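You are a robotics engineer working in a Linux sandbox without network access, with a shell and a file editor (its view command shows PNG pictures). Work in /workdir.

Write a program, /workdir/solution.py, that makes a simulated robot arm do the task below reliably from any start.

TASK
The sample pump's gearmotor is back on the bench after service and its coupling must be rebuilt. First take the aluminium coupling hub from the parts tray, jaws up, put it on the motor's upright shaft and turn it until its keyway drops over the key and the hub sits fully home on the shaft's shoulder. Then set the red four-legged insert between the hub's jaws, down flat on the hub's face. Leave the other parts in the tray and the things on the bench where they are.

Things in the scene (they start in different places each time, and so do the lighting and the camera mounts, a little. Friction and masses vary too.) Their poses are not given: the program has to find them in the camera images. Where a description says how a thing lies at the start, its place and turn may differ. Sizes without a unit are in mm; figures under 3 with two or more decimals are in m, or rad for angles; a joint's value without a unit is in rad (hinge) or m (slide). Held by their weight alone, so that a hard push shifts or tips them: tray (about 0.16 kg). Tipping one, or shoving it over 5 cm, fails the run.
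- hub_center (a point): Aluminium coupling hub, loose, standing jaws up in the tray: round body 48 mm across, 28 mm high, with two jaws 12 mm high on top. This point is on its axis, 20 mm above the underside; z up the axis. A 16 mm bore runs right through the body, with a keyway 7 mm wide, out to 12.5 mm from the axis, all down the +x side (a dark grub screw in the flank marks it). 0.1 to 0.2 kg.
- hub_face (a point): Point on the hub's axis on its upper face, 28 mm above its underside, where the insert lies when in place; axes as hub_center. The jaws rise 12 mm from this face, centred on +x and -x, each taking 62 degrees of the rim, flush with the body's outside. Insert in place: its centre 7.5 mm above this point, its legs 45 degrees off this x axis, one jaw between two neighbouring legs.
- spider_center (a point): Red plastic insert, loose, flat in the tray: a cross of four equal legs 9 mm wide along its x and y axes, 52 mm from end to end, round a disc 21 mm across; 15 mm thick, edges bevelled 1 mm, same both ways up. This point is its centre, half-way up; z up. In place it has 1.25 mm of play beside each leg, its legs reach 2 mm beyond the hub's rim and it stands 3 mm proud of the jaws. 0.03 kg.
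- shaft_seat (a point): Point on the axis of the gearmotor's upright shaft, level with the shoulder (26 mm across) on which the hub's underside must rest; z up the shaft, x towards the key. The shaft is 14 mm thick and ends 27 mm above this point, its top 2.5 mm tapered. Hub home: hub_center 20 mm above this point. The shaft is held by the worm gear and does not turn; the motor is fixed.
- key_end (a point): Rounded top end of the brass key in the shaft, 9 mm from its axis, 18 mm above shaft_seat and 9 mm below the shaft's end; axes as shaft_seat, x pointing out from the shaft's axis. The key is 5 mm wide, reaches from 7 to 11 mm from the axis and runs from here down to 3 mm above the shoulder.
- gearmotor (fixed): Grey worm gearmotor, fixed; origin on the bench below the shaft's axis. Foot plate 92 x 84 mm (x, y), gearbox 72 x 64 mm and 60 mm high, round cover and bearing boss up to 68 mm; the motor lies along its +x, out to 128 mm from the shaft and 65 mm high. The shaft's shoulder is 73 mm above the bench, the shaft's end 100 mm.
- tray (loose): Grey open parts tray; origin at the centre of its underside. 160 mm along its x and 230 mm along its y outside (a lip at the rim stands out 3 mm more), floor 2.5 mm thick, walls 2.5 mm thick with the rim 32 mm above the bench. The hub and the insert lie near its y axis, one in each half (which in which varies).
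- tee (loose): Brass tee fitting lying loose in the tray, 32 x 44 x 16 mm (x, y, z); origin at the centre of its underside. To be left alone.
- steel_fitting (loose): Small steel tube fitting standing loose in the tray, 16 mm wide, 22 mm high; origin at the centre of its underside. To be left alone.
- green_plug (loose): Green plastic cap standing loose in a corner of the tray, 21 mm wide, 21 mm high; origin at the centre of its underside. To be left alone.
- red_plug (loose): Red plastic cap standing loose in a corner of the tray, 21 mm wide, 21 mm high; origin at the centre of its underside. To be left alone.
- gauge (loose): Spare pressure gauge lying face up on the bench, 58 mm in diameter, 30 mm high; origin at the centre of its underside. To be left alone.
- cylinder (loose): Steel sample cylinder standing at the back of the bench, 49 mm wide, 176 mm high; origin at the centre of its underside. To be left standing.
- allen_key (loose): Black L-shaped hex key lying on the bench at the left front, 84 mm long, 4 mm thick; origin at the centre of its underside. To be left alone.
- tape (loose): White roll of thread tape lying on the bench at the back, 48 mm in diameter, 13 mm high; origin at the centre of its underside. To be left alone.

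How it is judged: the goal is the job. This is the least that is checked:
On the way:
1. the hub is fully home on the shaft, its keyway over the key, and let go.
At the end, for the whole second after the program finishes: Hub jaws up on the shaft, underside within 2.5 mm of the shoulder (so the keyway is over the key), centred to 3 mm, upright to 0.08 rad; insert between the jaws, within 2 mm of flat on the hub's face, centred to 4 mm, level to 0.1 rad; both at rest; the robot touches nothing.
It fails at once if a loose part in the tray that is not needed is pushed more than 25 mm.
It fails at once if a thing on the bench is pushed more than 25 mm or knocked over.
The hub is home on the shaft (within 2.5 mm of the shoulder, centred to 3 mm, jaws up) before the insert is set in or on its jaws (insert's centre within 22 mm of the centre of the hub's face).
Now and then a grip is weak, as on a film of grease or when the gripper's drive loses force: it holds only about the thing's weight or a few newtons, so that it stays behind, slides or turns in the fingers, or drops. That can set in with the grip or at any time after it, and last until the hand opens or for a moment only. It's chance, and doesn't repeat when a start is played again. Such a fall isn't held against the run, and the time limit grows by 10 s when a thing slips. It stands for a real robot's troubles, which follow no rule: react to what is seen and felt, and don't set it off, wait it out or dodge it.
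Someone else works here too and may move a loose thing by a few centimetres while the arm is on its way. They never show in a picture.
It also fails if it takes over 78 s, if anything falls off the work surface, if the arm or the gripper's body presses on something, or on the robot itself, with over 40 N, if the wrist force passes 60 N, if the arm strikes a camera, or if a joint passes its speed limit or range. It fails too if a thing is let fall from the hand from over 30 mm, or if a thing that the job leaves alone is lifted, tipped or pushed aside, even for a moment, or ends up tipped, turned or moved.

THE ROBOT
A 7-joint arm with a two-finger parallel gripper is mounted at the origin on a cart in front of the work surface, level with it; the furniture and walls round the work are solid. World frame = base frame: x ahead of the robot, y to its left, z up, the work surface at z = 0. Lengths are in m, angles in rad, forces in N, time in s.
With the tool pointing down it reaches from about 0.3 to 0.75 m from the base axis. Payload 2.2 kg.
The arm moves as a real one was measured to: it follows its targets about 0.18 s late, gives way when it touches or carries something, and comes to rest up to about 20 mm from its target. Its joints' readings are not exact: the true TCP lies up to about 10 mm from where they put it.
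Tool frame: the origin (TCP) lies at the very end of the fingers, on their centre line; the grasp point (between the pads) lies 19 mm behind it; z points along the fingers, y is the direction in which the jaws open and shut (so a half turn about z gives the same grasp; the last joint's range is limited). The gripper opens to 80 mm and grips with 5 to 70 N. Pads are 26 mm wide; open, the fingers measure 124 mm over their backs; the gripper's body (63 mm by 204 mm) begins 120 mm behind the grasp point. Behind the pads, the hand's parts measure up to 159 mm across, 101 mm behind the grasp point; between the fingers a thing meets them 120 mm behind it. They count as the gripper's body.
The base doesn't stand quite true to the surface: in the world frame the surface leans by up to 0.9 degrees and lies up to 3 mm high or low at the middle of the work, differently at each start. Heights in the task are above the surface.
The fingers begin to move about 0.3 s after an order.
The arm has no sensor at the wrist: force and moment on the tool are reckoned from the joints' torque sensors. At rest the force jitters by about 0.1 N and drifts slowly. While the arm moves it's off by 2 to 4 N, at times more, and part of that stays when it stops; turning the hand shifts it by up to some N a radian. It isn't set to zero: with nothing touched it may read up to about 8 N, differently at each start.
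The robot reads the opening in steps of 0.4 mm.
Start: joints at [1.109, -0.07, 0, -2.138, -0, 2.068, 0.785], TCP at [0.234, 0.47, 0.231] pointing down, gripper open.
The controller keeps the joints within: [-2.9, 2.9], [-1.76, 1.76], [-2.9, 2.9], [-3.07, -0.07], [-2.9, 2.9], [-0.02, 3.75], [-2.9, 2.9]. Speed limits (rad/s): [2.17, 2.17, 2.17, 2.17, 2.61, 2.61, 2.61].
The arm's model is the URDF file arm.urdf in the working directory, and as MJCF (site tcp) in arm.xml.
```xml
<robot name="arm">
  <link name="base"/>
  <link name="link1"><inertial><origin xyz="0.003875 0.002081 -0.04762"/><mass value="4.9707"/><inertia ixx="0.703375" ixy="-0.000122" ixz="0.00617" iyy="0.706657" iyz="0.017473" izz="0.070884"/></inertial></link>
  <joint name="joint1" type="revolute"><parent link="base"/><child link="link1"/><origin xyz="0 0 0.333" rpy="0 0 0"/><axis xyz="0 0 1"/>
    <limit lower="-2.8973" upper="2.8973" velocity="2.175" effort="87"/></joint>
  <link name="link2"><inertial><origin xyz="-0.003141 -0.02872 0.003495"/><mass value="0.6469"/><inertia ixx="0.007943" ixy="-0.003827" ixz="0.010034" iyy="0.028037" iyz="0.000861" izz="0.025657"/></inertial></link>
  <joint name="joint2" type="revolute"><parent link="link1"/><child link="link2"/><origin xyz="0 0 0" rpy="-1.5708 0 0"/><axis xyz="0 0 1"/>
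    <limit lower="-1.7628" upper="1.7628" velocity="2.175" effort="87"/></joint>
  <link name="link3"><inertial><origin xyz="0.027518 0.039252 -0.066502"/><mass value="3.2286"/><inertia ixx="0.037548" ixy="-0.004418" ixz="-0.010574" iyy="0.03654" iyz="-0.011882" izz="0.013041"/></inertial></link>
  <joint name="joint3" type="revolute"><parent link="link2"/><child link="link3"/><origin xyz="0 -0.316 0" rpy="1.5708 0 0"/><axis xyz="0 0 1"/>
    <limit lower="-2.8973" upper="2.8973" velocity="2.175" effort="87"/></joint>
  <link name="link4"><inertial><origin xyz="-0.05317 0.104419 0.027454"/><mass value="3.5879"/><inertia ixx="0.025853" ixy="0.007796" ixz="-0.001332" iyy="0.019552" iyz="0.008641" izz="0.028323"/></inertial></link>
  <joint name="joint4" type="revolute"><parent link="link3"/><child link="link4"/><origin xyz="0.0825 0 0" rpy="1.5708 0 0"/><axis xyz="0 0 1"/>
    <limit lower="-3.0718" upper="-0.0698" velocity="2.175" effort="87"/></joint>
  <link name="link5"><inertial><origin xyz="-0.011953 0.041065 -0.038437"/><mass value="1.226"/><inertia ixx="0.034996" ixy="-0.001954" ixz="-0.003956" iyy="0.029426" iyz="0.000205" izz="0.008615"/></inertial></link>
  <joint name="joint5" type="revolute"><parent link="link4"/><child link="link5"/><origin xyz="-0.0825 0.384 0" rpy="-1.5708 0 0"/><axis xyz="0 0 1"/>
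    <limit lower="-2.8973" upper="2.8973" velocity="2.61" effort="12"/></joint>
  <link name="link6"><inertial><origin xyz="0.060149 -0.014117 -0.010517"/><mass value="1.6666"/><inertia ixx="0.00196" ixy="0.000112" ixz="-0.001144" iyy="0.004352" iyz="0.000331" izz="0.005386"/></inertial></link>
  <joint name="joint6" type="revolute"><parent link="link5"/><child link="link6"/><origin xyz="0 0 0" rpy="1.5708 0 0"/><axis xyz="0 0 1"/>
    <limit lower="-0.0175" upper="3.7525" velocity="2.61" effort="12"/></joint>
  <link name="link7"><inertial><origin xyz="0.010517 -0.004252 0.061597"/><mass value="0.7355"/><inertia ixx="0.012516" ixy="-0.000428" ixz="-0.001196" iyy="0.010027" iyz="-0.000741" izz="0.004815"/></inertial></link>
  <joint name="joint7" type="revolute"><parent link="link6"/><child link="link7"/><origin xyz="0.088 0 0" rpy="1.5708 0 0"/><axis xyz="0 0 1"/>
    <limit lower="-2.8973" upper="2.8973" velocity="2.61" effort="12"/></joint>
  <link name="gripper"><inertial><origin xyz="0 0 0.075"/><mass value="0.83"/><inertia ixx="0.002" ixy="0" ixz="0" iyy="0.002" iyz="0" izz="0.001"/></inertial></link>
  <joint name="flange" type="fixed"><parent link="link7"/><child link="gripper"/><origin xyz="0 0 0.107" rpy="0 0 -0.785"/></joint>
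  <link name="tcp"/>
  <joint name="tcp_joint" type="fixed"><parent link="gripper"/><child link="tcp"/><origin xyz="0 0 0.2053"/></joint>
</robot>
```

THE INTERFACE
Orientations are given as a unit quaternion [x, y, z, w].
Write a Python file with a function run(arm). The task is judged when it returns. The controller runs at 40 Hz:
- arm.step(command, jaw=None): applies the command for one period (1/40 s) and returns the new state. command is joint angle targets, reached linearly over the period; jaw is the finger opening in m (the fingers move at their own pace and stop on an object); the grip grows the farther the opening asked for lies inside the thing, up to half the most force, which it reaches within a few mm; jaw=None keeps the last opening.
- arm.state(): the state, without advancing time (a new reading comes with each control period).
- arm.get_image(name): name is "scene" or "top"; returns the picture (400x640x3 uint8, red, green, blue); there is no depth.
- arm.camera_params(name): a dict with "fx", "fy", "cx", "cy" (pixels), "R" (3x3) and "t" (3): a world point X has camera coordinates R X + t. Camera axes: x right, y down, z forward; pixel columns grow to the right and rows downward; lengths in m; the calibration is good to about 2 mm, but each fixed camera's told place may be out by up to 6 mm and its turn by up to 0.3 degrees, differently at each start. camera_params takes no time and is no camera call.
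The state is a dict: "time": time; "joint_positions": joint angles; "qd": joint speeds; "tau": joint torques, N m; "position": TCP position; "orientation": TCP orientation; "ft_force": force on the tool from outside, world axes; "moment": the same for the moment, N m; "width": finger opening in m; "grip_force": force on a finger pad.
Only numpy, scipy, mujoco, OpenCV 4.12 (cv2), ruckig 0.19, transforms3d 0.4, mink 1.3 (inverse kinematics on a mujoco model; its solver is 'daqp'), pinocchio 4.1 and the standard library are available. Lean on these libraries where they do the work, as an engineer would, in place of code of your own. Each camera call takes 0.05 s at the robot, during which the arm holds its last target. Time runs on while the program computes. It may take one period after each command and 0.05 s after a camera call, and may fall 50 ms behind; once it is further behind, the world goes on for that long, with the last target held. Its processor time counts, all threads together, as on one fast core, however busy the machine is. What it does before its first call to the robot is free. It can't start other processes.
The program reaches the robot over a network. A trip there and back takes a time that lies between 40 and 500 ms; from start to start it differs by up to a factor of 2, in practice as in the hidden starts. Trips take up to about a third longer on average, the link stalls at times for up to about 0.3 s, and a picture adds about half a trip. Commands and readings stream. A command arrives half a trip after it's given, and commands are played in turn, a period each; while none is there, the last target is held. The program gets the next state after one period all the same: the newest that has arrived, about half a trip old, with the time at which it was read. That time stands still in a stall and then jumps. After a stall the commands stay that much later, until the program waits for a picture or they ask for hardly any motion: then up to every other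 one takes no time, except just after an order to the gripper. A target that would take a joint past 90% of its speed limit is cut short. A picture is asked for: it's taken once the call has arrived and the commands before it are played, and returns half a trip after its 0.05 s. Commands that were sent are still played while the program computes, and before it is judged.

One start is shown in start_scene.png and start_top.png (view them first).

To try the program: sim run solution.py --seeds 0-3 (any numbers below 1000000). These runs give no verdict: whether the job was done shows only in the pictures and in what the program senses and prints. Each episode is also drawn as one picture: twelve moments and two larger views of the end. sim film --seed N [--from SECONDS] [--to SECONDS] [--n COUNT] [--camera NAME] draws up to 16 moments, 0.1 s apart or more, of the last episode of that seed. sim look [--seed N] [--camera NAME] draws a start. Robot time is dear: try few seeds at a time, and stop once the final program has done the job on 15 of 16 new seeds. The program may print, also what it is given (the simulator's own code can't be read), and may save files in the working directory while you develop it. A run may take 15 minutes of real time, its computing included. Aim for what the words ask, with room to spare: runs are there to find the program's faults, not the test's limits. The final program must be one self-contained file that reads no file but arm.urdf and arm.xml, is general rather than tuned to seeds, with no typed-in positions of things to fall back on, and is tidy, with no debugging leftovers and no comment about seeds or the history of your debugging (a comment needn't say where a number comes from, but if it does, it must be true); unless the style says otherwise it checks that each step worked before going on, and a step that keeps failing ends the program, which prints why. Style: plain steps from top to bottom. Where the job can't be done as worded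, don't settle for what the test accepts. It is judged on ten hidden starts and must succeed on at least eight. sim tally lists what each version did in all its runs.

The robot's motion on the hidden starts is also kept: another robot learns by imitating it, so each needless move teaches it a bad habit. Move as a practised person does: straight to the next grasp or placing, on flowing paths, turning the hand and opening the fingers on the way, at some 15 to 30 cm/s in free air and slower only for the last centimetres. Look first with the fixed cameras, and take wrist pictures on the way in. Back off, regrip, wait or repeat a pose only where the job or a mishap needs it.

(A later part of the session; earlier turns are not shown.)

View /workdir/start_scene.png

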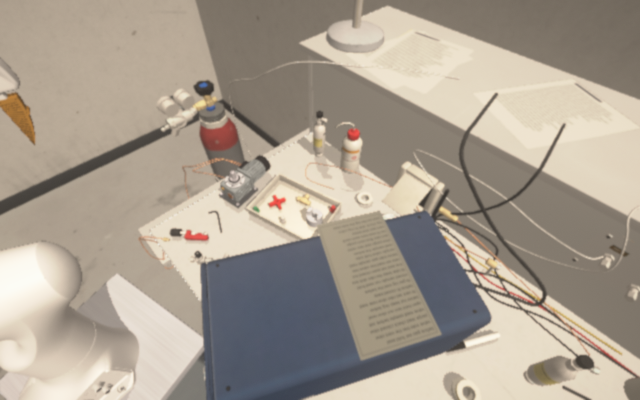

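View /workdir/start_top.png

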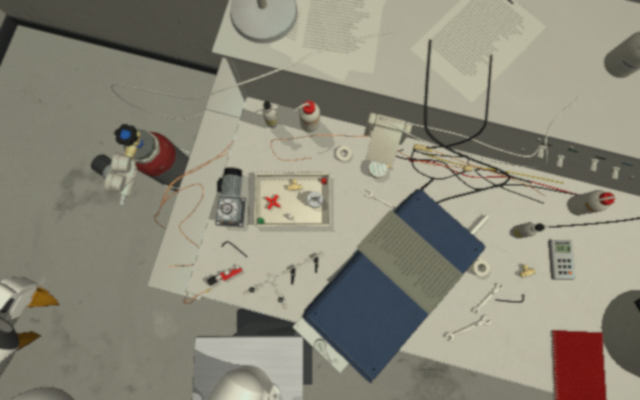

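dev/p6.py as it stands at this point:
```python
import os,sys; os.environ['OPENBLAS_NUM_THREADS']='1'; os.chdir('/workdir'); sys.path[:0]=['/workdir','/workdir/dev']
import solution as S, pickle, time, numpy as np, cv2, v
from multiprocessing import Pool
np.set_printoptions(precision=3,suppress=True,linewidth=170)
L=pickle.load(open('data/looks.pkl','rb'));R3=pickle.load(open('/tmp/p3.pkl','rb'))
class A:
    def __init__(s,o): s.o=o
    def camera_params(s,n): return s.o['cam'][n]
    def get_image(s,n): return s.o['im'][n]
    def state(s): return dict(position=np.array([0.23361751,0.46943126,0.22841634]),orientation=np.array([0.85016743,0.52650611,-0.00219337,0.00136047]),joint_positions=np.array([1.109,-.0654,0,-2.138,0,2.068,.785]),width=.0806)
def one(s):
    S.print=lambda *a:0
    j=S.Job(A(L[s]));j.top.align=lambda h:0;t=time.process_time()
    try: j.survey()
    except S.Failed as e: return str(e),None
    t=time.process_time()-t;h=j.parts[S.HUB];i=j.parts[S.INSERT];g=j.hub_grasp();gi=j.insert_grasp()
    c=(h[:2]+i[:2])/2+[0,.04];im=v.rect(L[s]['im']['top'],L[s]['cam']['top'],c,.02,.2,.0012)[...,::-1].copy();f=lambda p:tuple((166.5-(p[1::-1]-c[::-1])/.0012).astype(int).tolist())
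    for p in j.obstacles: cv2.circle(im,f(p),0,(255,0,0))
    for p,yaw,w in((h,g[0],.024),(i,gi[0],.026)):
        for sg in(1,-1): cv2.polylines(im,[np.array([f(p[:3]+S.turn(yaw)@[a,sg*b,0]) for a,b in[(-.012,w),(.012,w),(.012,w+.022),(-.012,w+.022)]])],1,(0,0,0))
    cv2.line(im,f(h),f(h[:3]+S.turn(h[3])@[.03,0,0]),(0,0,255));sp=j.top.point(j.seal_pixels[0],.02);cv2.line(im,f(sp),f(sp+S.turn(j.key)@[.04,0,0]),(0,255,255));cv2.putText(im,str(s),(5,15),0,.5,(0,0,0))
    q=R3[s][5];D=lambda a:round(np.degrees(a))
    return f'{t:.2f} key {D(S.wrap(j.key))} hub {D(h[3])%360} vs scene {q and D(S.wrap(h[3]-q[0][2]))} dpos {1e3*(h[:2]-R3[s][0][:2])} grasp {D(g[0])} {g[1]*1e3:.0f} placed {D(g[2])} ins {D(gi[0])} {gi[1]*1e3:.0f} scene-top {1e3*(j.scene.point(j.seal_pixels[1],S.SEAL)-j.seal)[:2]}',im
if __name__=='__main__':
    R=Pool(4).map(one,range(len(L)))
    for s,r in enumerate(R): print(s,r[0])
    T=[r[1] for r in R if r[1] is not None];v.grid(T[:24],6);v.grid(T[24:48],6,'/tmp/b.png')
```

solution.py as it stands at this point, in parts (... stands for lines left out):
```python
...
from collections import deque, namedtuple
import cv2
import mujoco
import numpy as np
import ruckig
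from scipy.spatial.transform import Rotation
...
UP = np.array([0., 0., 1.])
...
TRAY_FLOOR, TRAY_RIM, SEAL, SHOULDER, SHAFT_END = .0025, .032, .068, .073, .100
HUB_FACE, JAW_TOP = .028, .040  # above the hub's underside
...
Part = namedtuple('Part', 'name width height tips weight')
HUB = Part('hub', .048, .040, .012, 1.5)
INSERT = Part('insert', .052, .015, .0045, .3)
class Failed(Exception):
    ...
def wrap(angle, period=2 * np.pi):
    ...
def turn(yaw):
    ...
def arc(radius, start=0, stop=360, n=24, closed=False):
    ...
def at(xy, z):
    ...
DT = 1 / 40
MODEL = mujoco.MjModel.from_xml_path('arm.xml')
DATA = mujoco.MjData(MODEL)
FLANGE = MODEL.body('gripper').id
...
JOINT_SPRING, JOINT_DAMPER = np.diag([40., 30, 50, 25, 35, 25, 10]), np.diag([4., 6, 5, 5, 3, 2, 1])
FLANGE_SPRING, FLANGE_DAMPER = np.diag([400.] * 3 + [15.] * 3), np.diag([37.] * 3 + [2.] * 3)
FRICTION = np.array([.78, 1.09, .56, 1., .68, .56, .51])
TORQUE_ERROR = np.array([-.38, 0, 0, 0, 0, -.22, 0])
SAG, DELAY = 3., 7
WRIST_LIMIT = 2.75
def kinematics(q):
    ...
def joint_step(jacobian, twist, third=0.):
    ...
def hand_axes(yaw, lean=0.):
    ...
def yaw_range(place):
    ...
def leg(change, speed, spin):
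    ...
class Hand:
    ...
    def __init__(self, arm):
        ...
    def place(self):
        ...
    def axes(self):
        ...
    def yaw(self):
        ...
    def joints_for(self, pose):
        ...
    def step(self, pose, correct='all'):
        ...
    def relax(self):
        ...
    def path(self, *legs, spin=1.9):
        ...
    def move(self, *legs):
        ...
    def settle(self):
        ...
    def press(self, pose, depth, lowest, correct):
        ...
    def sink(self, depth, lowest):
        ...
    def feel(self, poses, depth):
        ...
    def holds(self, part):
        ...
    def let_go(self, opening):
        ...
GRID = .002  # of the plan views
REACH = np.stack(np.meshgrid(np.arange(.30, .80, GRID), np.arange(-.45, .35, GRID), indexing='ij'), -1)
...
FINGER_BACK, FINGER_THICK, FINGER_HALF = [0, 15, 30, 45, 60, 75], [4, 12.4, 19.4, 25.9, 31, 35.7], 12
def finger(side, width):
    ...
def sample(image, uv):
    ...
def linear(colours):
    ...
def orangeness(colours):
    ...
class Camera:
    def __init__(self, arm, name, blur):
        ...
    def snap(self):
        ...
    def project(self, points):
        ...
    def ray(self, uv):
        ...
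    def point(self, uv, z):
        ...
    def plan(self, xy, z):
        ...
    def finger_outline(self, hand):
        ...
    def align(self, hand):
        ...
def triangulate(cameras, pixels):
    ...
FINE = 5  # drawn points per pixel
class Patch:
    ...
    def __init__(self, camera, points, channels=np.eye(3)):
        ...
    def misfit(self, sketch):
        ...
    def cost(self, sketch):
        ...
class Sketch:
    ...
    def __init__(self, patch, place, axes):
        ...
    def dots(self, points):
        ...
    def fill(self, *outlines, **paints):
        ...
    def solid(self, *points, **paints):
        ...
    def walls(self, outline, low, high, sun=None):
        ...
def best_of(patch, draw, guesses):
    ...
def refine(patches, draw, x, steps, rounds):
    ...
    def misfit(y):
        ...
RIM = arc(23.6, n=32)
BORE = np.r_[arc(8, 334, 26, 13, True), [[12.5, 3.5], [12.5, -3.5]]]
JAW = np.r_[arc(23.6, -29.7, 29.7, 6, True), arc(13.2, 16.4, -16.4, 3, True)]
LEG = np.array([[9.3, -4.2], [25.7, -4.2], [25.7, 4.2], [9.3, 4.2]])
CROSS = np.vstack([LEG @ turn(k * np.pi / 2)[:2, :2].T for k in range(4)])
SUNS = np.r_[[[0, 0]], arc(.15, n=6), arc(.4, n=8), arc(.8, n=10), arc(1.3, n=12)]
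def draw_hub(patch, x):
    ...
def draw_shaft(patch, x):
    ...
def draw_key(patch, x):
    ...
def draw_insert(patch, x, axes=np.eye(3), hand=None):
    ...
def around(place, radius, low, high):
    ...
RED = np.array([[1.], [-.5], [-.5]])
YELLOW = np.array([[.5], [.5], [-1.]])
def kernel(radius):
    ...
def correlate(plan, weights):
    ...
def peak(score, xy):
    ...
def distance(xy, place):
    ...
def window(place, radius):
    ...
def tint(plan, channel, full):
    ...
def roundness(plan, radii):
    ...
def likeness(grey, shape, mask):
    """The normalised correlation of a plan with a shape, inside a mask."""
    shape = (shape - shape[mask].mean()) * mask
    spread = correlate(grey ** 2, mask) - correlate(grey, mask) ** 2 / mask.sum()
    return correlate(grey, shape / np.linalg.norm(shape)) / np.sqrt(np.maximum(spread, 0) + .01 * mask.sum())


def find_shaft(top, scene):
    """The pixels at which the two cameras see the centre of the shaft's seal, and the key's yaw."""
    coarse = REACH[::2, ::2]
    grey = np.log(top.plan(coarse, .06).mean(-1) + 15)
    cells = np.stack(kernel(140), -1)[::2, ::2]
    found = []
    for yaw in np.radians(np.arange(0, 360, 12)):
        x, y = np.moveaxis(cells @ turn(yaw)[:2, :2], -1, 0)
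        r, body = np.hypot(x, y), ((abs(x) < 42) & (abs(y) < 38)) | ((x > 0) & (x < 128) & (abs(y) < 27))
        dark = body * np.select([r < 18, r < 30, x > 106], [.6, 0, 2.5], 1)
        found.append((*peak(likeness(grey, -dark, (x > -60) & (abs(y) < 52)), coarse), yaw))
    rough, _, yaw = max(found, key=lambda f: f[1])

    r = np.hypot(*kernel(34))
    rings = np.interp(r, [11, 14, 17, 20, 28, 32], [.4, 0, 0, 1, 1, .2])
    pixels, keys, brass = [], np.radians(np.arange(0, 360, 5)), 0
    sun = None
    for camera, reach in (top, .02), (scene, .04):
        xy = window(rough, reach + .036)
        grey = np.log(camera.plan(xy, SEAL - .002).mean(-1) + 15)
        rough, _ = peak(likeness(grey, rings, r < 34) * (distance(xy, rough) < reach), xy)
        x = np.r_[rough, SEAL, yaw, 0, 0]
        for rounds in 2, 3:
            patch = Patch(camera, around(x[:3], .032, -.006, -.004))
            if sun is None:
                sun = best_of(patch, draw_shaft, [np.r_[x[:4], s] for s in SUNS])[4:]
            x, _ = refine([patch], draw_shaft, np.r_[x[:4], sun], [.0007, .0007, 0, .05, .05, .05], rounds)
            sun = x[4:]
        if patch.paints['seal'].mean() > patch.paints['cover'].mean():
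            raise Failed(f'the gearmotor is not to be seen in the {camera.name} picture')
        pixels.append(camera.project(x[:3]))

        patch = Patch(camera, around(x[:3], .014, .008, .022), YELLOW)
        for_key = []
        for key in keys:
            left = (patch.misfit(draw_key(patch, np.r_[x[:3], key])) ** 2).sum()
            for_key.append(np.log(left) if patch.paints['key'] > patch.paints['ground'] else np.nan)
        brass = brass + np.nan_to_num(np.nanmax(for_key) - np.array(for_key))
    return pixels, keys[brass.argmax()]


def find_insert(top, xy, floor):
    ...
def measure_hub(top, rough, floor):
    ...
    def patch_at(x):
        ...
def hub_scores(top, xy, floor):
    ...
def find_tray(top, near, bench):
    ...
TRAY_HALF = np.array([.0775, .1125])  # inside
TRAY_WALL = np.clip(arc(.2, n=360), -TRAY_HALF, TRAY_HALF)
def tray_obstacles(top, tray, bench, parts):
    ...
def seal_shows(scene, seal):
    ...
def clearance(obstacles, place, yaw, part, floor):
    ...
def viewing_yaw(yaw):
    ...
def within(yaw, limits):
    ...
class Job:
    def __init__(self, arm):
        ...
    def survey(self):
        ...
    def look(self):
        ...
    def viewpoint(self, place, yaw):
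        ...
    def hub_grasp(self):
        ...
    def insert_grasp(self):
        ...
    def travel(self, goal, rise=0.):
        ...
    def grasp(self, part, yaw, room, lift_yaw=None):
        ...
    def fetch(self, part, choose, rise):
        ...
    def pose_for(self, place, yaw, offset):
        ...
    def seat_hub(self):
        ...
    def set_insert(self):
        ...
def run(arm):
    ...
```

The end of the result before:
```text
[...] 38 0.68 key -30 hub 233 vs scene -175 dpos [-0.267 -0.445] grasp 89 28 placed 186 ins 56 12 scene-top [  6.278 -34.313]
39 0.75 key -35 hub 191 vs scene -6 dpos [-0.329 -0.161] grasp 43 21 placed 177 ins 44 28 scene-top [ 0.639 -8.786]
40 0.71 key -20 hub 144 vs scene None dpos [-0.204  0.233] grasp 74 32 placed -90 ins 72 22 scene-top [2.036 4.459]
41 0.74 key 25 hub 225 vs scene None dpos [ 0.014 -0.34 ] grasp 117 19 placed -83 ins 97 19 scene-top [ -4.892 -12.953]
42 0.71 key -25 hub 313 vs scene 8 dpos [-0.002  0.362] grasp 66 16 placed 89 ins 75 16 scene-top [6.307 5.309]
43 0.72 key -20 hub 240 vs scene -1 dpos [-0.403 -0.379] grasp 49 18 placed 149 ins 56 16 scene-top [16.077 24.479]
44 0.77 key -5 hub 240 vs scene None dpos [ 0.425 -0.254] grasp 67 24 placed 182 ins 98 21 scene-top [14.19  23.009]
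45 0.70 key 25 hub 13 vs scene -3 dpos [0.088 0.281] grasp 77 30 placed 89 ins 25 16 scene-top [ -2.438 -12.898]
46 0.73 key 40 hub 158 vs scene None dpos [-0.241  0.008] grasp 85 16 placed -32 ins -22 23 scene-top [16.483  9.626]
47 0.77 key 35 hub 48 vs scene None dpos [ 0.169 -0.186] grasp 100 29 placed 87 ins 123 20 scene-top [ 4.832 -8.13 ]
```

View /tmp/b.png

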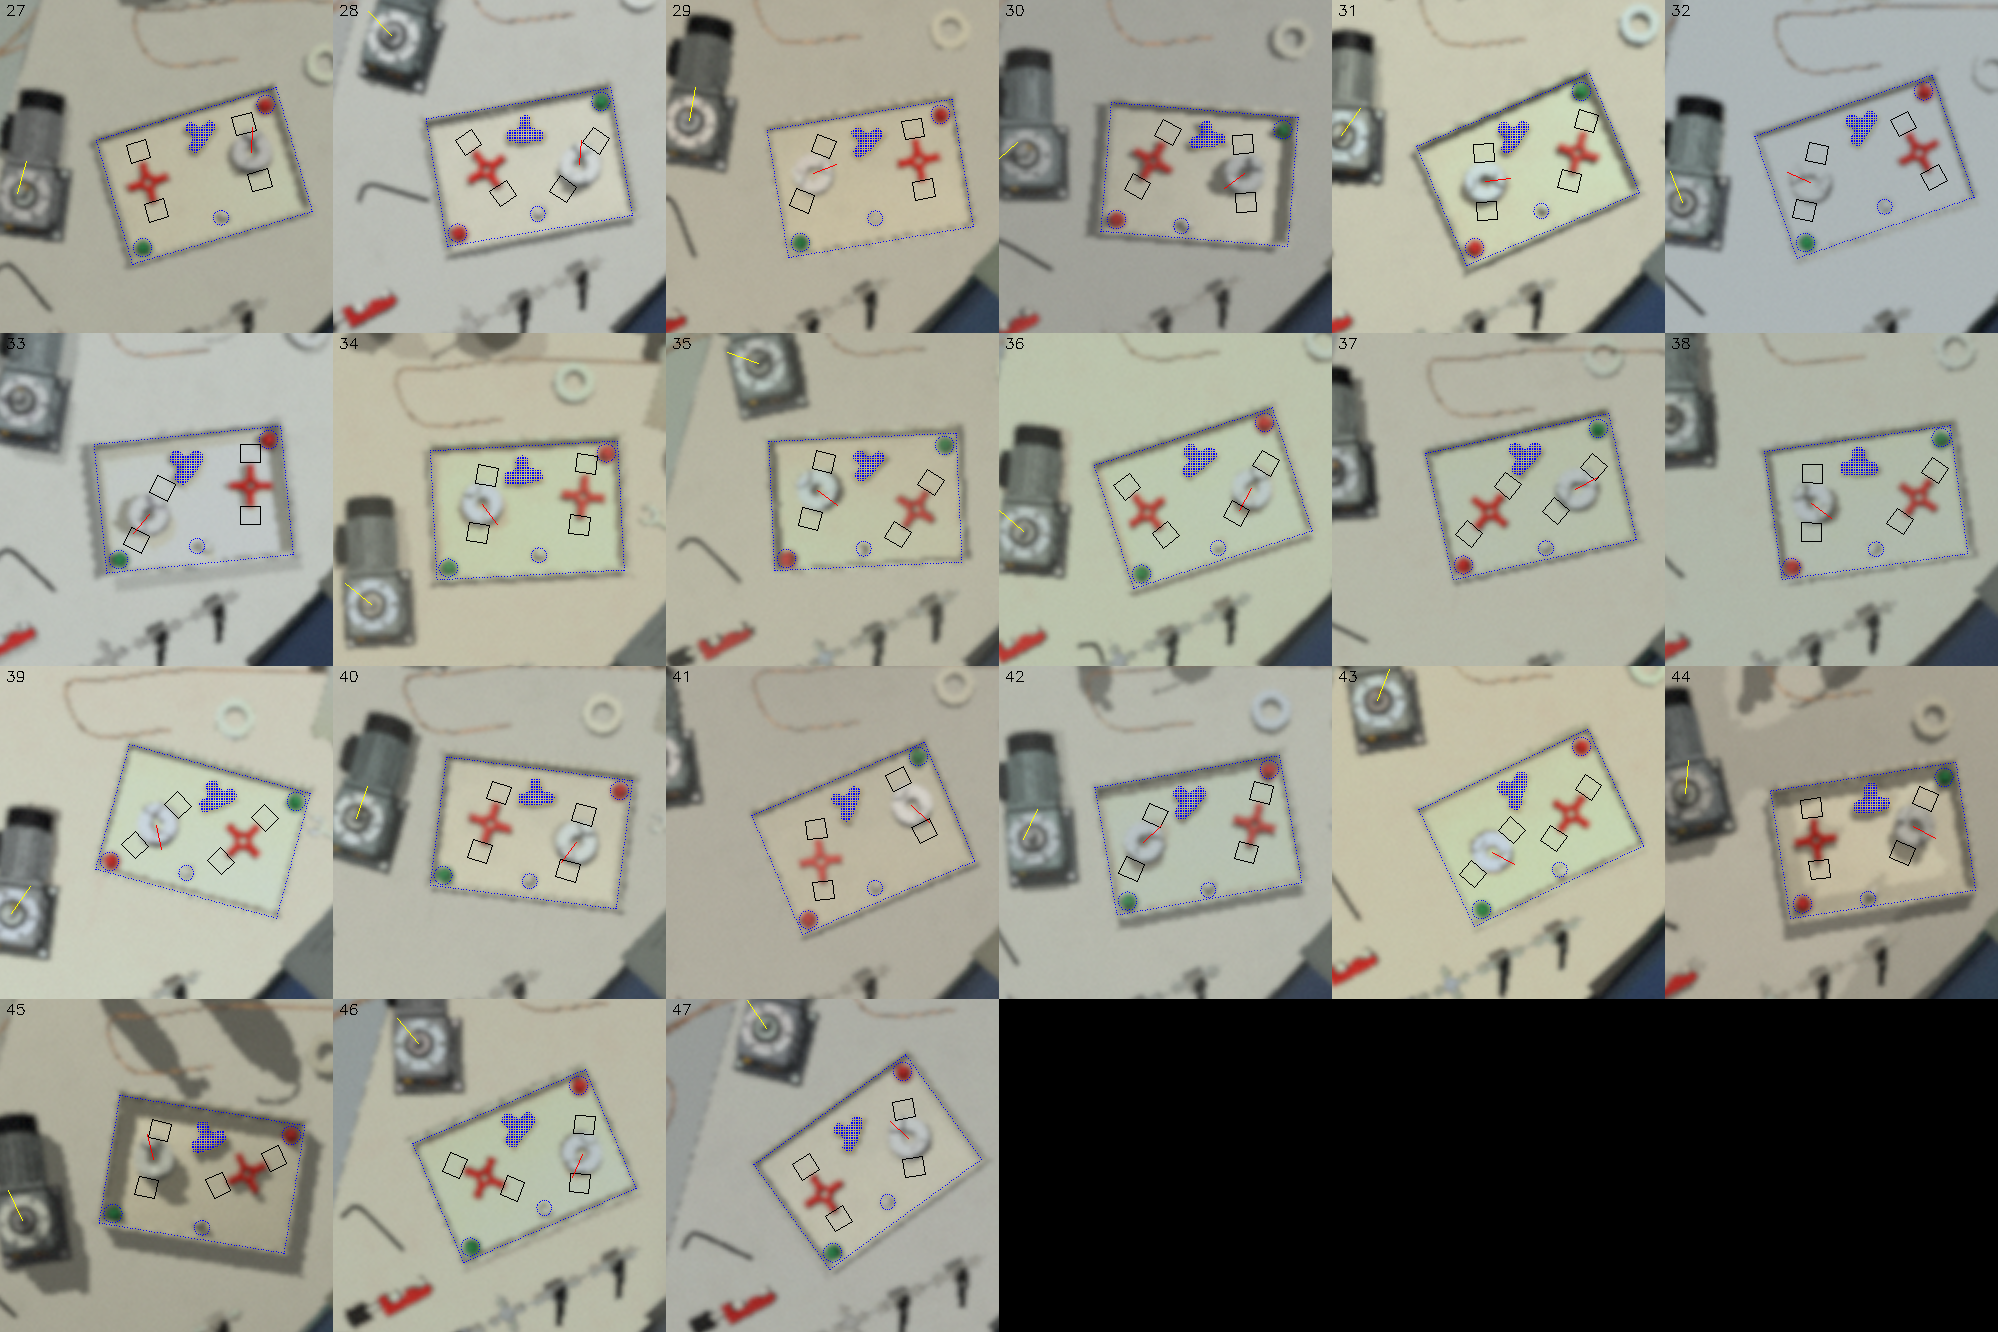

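```bash
cd /workdir; python - <<'E'
s=open('solution.py').read()
a=s.index("    coarse = REACH[::2, ::2]"); b=s.index("    pixels, keys, brass")
s=s[:a]+'''    radius = np.hypot(*kernel(34))
    rings = np.interp(radius, [11, 14, 17, 20, 28, 32], [.4, 0, 0, 1, 1, .2])
    grey = np.log(top.plan(REACH, SEAL - .002).mean(-1) + 15)
    cover = cv2.dilate(likeness(grey, rings, radius < 34), np.ones((3, 3)))[::2, ::2]
    cells, found = np.stack(kernel(140), -1)[::2, ::2], []
    for yaw in np.radians(np.arange(0, 360, 12)):
        x, y = np.moveaxis(cells @ turn(yaw)[:2, :2], -1, 0)
        r, body = np.hypot(x, y), ((abs(x) < 42) & (abs(y) < 38)) | ((x > 0) & (x < 128) & (abs(y) < 27))
        dark = body * np.select([r < 18, r < 30, x > 106], [.6, 0, 2.5], 1)
        found.append((*peak(cover + likeness(grey[::2, ::2], -dark, (x > -60) & (abs(y) < 52)), REACH[::2, ::2]), yaw))
    rough, _, yaw = max(found, key=lambda f: f[1])
    global DBG; DBG=(round(_,2),round(max([f[1] for f in found if np.linalg.norm(f[0]-rough)>.02]),2))

'''+s[b:]
s=s.replace("likeness(grey, rings, r < 34)","likeness(grey, rings, radius < 34)")
s=s.replace("""        pixels.append(camera.project(x[:3]))""","""        pixels.append(camera.project(x[:3])); DBG+=(round(_),)""")
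open('solution.py','w').write(s)
E
sed -i "s/return f'{t:.2f} key/return f'{S.DBG} {t:.2f} key/" dev/p6.py; python dev/p6.py | sed 's/np.float32//g; s/grasp.*scene-top//'
```

```text
multiprocessing.pool.RemoteTraceback: 
"""
Traceback (most recent call last):
  File "/workdir/dev/p6.py", line 14, in one
    try: j.survey()
         ~~~~~~~~^^
  File "/workdir/solution.py", line 746, in survey
    self.seal_pixels, self.key = find_shaft(*self.cameras)
                                 ~~~~~~~~~~^^^^^^^^^^^^^^^
  File "/workdir/solution.py", line 596, in find_shaft
    global DBG; DBG=(round(_,2),round(max([f[1] for f in found if np.linalg.norm(f[0]-rough)>.02]),2))
                                      ~~~^^^^^^^^^^^^^^^^^^^^^^^^^^^^^^^^^^^^^^^^^^^^^^^^^^^^^^^^^
ValueError: max() iterable argument is empty
"""

The above exception was the direct cause of the following exception:

Traceback (most recent call last):
  File "/workdir/dev/p6.py", line 25, in <module>
    R=Pool(4).map(one,range(len(L)))
ValueError: max() iterable argument is empty
```

```bash
cd /workdir; wc -l solution.py; grep -c "def find_shaft" solution.py; sed -i 's/round(max(\[f\[1\] for f in found if/round(max([0]+[f[1] for f in found if/' solution.py; python dev/p6.py | sed 's/np.float32//g; s/grasp.*scene-top//'
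```

```text
939 solution.py
1
0 (np.float64(1.18), 0, 338, 260) 0.84 key 20 hub 271 vs scene None dpos [0.24  0.314]  [-2.009  3.812]
1 (np.float64(1.31), 0, 147, 298) 0.81 key 10 hub 20 vs scene -180 dpos [-0.25  -0.458]  [ 6.175 -7.665]
2 (np.float64(0.99), np.float64(0.7), 267, 369) 0.80 key -60 hub 95 vs scene None dpos [0.024 0.027]  [-7.874  3.431]
3 (np.float64(1.26), 0, 298, 337) 0.85 key -35 hub 206 vs scene 2 dpos [-0.128 -0.136]  [-2.438  2.215]
4 (np.float64(1.1), np.float64(0.7), 273, 344) 0.79 key -50 hub 339 vs scene 6 dpos [-0.242 -0.13 ]  [18.878 19.173]
5 (np.float64(1.23), np.float64(0.72), 292, 347) 0.79 key -55 hub 169 vs scene None dpos [-0.443  0.075]  [14.709 35.99 ]
6 (np.float64(1.04), np.float64(0.7), 187, 368) 0.84 key 5 hub 235 vs scene -4 dpos [-0.11  -1.697]  [28.237 27.869]
7 (np.float64(1.27), 0, 233, 236) 0.80 key 35 hub 58 vs scene 177 dpos [0.122 0.048]  [-6.39  -1.932]
8 (np.float64(1.24), np.float64(0.71), 307, 444) 0.80 key -5 hub 0 vs scene 0 dpos [-0.361 -0.099]  [2.22  1.812]
9 (np.float64(1.02), np.float64(0.72), 283, 302) 0.83 key 60 hub 138 vs scene None dpos [ 0.369 -0.083]  [14.16  35.438]
10 (np.float64(1.28), np.float64(0.72), 164, 254) 0.81 key 40 hub 160 vs scene 0 dpos [-0.33 -0.2 ]  [-2.753 17.868]
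11 (np.float64(1.04), np.float64(0.74), 325, 501) 0.81 key -55 hub 146 vs scene 4 dpos [-0.066  0.197]  [3.562 8.58 ]
12 (np.float64(1.2), np.float64(0.73), 266, 308) 0.78 key -50 hub 39 vs scene None dpos [-0.245 -0.303]  [18.074 22.708]
13 (np.float64(1.23), 0, 230, 311) 0.77 key -65 hub 25 vs scene None dpos [-0.792 -0.769]  [ 3.472 15.321]
14 (np.float64(1.19), 0, 153, 240) 0.75 key 40 hub 206 vs scene -1 dpos [-0.519 -0.172]  [ 6.314 15.862]
15 (np.float64(1.12), np.float64(0.65), 266, 363) 0.78 key -25 hub 192 vs scene 5 dpos [-0.241 -0.204]  [-5.722  5.795]
16 (np.float64(1.15), np.float64(0.72), 262, 356) 0.78 key 40 hub 234 vs scene None dpos [-0.755  1.038]  [ -2.949 -10.576]
17 (np.float64(1.16), 0, 192, 369) 0.76 key -70 hub 223 vs scene -1 dpos [-0.697 -0.225]  [-0.938  1.503]
18 (np.float64(1.22), np.float64(0.74), 252, 337) 0.79 key 10 hub 239 vs scene 3 dpos [ 0.011 -0.391]  [ 8.133 12.938]
19 (np.float64(1.2), np.float64(0.71), 196, 289) 0.78 key 0 hub 66 vs scene -179 dpos [ 0.009 -0.047]  [-1.175 -7.087]
20 (np.float64(0.92), np.float64(0.7), 169, 306) 0.75 key -75 hub 168 vs scene None dpos [-0.018 -0.025]  [-3.327  8.927]
21 (np.float64(1.2), 0, 190, 366) 0.80 key -60 hub 109 vs scene None dpos [0.15  0.226]  [9.128 4.71 ]
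22 (np.float64(1.22), 0, 329, 372) 0.80 key 50 hub 134 vs scene 0 dpos [ 0.036 -0.074]  [-0.699 13.429]
23 (np.float64(1.14), np.float64(0.76), 224, 457) 0.77 key -45 hub 186 vs scene None dpos [-0.111 -0.08 ]  [-4.209 -1.034]
24 (np.float64(1.12), np.float64(0.67), 244, 347) 0.79 key -45 hub 99 vs scene None dpos [10.514  0.795]  [1.396 9.781]
25 (np.float64(1.02), np.float64(0.66), 191, 353) 0.80 key 35 hub 80 vs scene 4 dpos [ 0.324 -0.062]  [-5.825  4.566]
26 (np.float64(1.16), np.float64(0.67), 172, 354) 0.79 key -30 hub 324 vs scene 3 dpos [-0.34  0.6 ]  [-2.257 17.916]
27 (np.float64(1.19), np.float64(0.75), 183, 386) 0.80 key -30 hub 359 vs scene None dpos [-0.356 -0.241]  [16.971 36.863]
28 (np.float64(1.09), np.float64(0.7), 294, 246) 0.79 key 45 hub 357 vs scene None dpos [-0.066 -0.024]  [11.706  3.967]
29 (np.float64(1.35), 0, 203, 339) 0.79 key -10 hub 292 vs scene -3 dpos [-0.288  0.04 ]  [17.889 10.465]
30 (np.float64(1.05), np.float64(0.7), 191, 479) 0.79 key -45 hub 126 vs scene None dpos [-0.268 -0.005]  [-1.249 -0.315]
31 (np.float64(1.07), np.float64(0.71), 404, 406) 0.80 key -35 hub 279 vs scene -1 dpos [ 0.021 -0.173]  [-6.407 -4.372]
32 (np.float64(1.21), np.float64(0.67), 164, 292) 0.79 key 20 hub 68 vs scene 173 dpos [10.216  0.585]  [-1.476  3.122]
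33 (np.float64(1.22), np.float64(0.62), 215, 343) 0.80 key -5 hub 140 vs scene 0 dpos [-0.212  0.511]  [-2.079  5.493]
34 (np.float64(1.27), np.float64(0.73), 219, 388) 0.82 key 50 hub 215 vs scene -3 dpos [ 0.261 -0.205]  [ 0.639 -3.494]
35 (np.float64(1.14), 0, 206, 265) 0.81 key 70 hub 234 vs scene -177 dpos [-0.311  0.357]  [-1.561 15.392]
36 (np.float64(1.2), 0, 225, 436) 0.80 key 50 hub 153 vs scene None dpos [0.575 0.028]  [-4.472 -2.936]
37 (np.float64(1.12), 0, 218, 297) 0.79 key -45 hub 297 vs scene None dpos [-0.158  0.237]  [ -1.791 -15.363]
38 (np.float64(1.08), 0, 181, 334) 0.79 key 10 hub 233 vs scene -175 dpos [-0.267 -0.445]  [26.399 23.527]
39 (np.float64(1.3), np.float64(0.66), 272, 425) 0.80 key -35 hub 191 vs scene -6 dpos [-0.329 -0.161]  [ 0.639 -8.786]
40 (np.float64(1.2), 0, 283, 394) 0.82 key -20 hub 144 vs scene None dpos [-0.204  0.233]  [2.018 4.379]
41 (np.float64(1.08), 0, 198, 287) 0.79 key 25 hub 225 vs scene None dpos [ 0.014 -0.34 ]  [ -4.892 -12.953]
42 (np.float64(1.13), np.float64(0.6), 230, 388) 0.80 key 45 hub 313 vs scene 8 dpos [-0.002  0.362]  [ 4.341 15.918]
43 (np.float64(1.26), np.float64(0.66), 210, 276) 0.82 key -20 hub 240 vs scene -1 dpos [-0.403 -0.379]  [16.077 24.479]
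44 (np.float64(1.14), np.float64(0.74), 147, 298) 0.79 key -5 hub 240 vs scene None dpos [ 0.425 -0.254]  [14.19  23.009]
45 (np.float64(1.05), np.float64(0.64), 204, 548) 0.80 key 25 hub 13 vs scene -3 dpos [0.088 0.281]  [ -2.438 -12.898]
46 (np.float64(1.27), np.float64(0.71), 227, 265) 0.83 key 40 hub 158 vs scene None dpos [-0.241  0.008]  [16.483  9.626]
47 (np.float64(1.13), np.float64(0.7), 191, 223) 0.81 key 35 hub 48 vs scene None dpos [ 0.169 -0.186]  [ 4.832 -8.13 ]
```

```bash
cd /workdir; sed -i '/global DBG/d; s/; DBG+=(round(_),)//' solution.py; sed -i "s/{S.DBG} //" dev/p6.py
cat > dev/rec_tail.py <<'E'

_run=run
def run(arm):
    import pickle,hashlib,builtins
    np.set_printoptions(precision=4,suppress=True,linewidth=170)
    class Rec:
        log=[];pics=[]
        def state(s): return arm.state()
        def camera_params(s,n): return arm.camera_params(n)
        def step(s,q,jaw=None):
            st=arm.step(q,jaw);h=HANDS[-1];s.log.append(dict(st,qc=np.array(q),pose=h.pose.copy(),jaw=jaw,qr=h.past[1-DELAY]));return st
        def get_image(s,n):
            im=arm.get_image(n);s.pics.append(dict(name=n,im=im,st=arm.state(),k=len(s.log)));return im
    HANDS=[];init=Hand.__init__
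    def spy(s,a): HANDS.append(s);init(s,a)
    Hand.__init__=spy
    r=Rec();globals()['print']=lambda *a:builtins.print('%.1f'%arm.state()['time'],*a)
    try: _run(r)
    finally:
        cam={n:arm.camera_params(n) for n in('top','scene')};tag=hashlib.md5(np.array(cam['top']['t']).tobytes()).hexdigest()[:4]
        import os
        i=0
        while os.path.exists(f'/workdir/data/r_{tag}_{i}.pkl'): i+=1
        pickle.dump(dict(log=r.log,pics=r.pics,cam=cam),open(f'/workdir/data/r_{tag}_{i}.pkl','wb'));builtins.print('saved',f'r_{tag}_{i}')
E
cat > dev/go.sh <<'E'
cd /workdir; cat solution.py dev/rec_tail.py > dev/rec.py; sim run dev/rec.py --seeds $1
E
sh dev/go.sh 0-2
```

```text
seed 0: ran (35.26 s, 0.9 s of it while the program computed)
  peaks (forces smoothed over 0.04 s; joint_speed as a share of its limit): {'wrist_N': 13.51, 'joint_speed': 0.57}
  printed:
    1.0 survey [0.6204 0.0277 0.068 ] 20.0 [ 0.5387 -0.2579  0.0025  4.7198 -0.0205  0.2312] [ 0.5529 -0.1484  0.0025  1.2562]
    4.8 align top True [318.3016 186.3503]
    4.9 align scene True [317.8724 202.6914]
    4.9 seal [0.6137 0.0284 0.0724] shift [-0.0059  0.0017 -0.    ]
    4.9 hub now (array([ 0.5328, -0.2562]), np.float32(0.61495095)) 0.61495095 [ 0.5328 -0.2562  0.0025  4.7198]
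    6.8 grasp hub [-0.0003  0.0001  0.0116] 0.044704 35.00008489965694 0.016584504384121644
    9.8 align top True [317.1103 186.8105]
    9.9 align scene True [316.706  201.2044]
    9.9 seal [0.6161 0.0267 0.0647] shift [ 0.0014 -0.0036 -0.    ]
    12.6 sunk 0.009920797817401308 [-0.0023 -0.0009 -0.0221]
    13.9 swept 0.009471335437543221 21.883116900211927
    16.0 swept 0.009270778097170002 -21.187816211843714
    18.2 swept 0.006287104152503872 -91.59758199197246
    19.8 seal shows 0.92277527 -91.60828197514346
    21.4 align top True [318.0742 186.5958]
    21.5 align scene True [317.4073 202.1789]
    21.5 seal [0.6151 0.0284 0.0689] shift [-0.0007  0.0029 -0.    ]
    21.5 insert now [ 0.5475 -0.1474  0.0006  1.2255] [ 0.5477 -0.1474  0.0025  1.2562]
    23.6 grasp insert [ 0.     -0.0002  0.0048] 0.048928 35.37944195624732 0.021424919475987098
    25.6 align top True [317.112  186.4657]
    25.8 align scene True [316.7748 201.0955]
    25.8 seal [0.6152 0.0264 0.0651] shift [-0.0004 -0.0029 -0.    ]
    25.8 held [ 0.     -0.      0.0048] [ 0.0008 -0.0006  0.0063] -0.5650992898459358
    28.4 sunk 0.012013690866983187 [ 0.0014 -0.0001 -0.004 ]
    31.0 felt 0.0008953204418686439 [ 0.0017 -0.0008 -0.0151] 2.540211106945377
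    33.8 align top True [317.3922 186.8205]
    33.9 align scene True [317.1177 200.472 ]
    33.9 seal [0.6165 0.0287 0.0604] shift [ 0.0011  0.0009 -0.    ]
    saved r_f71b_0
seed 1: ran (24.41 s, 0.87 s of it while the program computed)
  peaks (forces smoothed over 0.04 s; joint_speed as a share of its limit): {'wrist_N': 10.74, 'joint_speed': 0.67}
  printed:
    1.0 survey [0.5932 0.0529 0.068 ] 10.0 [ 0.532  -0.1048  0.0025  0.3493  0.1472 -0.2062] [ 0.5297 -0.2326  0.0025  0.4067]
    4.3 align top True [315.9477 189.3823]
    4.4 align scene True [318.1468 202.119 ]
    4.4 seal [0.5849 0.0532 0.0645] shift [-0.0096  0.0002 -0.    ]
    4.4 hub now (array([ 0.5244, -0.1046]), np.float32(0.7666093)) 0.7562533 [ 0.5224 -0.1046  0.0025  0.3493]
    6.4 grasp hub [-0.0002  0.0001  0.0117] 0.045408 34.994068072843305 0.029367375897841094
    8.4 align top True [314.5208 189.0488]
    8.5 align scene True [317.6479 200.9598]
    8.5 seal [0.5835 0.0499 0.0626] shift [-0.0011 -0.0043 -0.    ]
    11.0 sunk 0.0007434511124271986 [ 0.0024  0.0007 -0.0313]
    12.5 seal shows 0.726622 0.08996501597186374
    14.4 align top True [315.7971 189.2616]
    14.5 align scene True [318.204 201.618]
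    14.5 seal [0.5846 0.0533 0.0626] shift [ 0.0007  0.0038 -0.    ]
    14.5 insert now [ 0.5201 -0.2328 -0.0017  0.409 ] [ 0.5198 -0.2328  0.0025  0.4067]
    16.6 grasp insert [ 0.0006 -0.      0.005 ] 0.048928 35.469970281701535 0.01866324031166886
    19.1 align top True [314.6684 190.1286]
    19.2 align scene True [317.2426 201.7739]
    19.2 seal [0.5866 0.0503 0.0632] shift [ 0.0026 -0.0035 -0.    ]
    19.2 held [ 0.0006 -0.      0.005 ] [0.0028 0.0014 0.0036] -2.301941746407684
    21.3 sunk 0.0035019601425076846 [ 0.0009 -0.0004 -0.0125]
    23.0 align top True [315.1686 190.2541]
    23.1 align scene True [317.4822 201.215 ]
    23.1 seal [0.5876 0.0529 0.0585] shift [ 0.0004  0.0015 -0.    ]
    saved r_dc74_0
seed 2: ran (28.47 s, 0.9 s of it while the program computed)
  peaks (forces smoothed over 0.04 s; joint_speed as a share of its limit): {'wrist_N': 14.15, 'joint_speed': 0.85}
  printed:
    1.0 survey [0.6076 0.0447 0.068 ] 305.0 [ 0.5918 -0.24    0.0025  1.6489  0.0131  0.8066] [ 0.5464 -0.1269  0.0025  0.1629]
    4.8 align top True [317.4949 185.9437]
    4.9 align scene True [315.4113 202.0358]
    4.9 seal [0.6    0.0456 0.0635] shift [-0.0094  0.001   0.    ]
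    4.9 hub now (array([ 0.5824, -0.239 ]), np.float32(0.6436536)) 0.6436536 [ 0.5824 -0.239   0.0025  1.6489]
    6.9 grasp hub [-0.0004 -0.      0.0119] 0.045056 35.44635180634941 0.020162408459998227
    10.0 align top True [316.3758 185.8471]
    10.1 align scene True [314.9098 201.7993]
    10.1 seal [0.599  0.0421 0.0652] shift [-0.0004 -0.0035  0.    ]
    12.0 sunk 0.01707750991538659 [ 0.0004 -0.0002 -0.0149]
    13.6 swept 0.0011091458181231306 -13.039434078259434
    15.1 seal shows 0.9497673 -13.043225838244913
    16.7 align top True [317.6777 186.2405]
    16.8 align scene True [315.8987 202.6972]
    16.8 seal [0.5998 0.0459 0.0666] shift [0.0014 0.004  0.    ]
    16.8 insert now [ 0.5389 -0.1249 -0.0031  0.1707] [ 0.5379 -0.1254  0.0025  0.1629]
    18.8 grasp insert [-0.0001  0.0006  0.0052] 0.048928 35.633638633880764 0.018636894752009893
    22.7 align top True [316.0483 186.5577]
    22.8 align scene True [314.1845 201.3823]
    22.8 seal [0.6018 0.0421 0.0609] shift [ 0.0008 -0.0051  0.    ]
    22.9 held [-0.0001  0.      0.0052] [ 0.003  -0.0015  0.0068] -1.0110730185988852
    25.3 sunk 0.0017300860837393267 [-0.0018  0.0015 -0.0143]
    27.0 align top True [316.4819 187.4084]
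    27.1 align scene True [314.9847 201.4531]
    27.1 seal [0.6036 0.045  0.0588] shift [0.0027 0.0013 0.    ]
    saved r_0062_0
seed 0 drawn, picture: /workdir/pics/film_9_0.png
seed 1 drawn, picture: /workdir/pics/film_9_1.png
seed 2 drawn, picture: /workdir/pics/film_9_2.png
3 run
```

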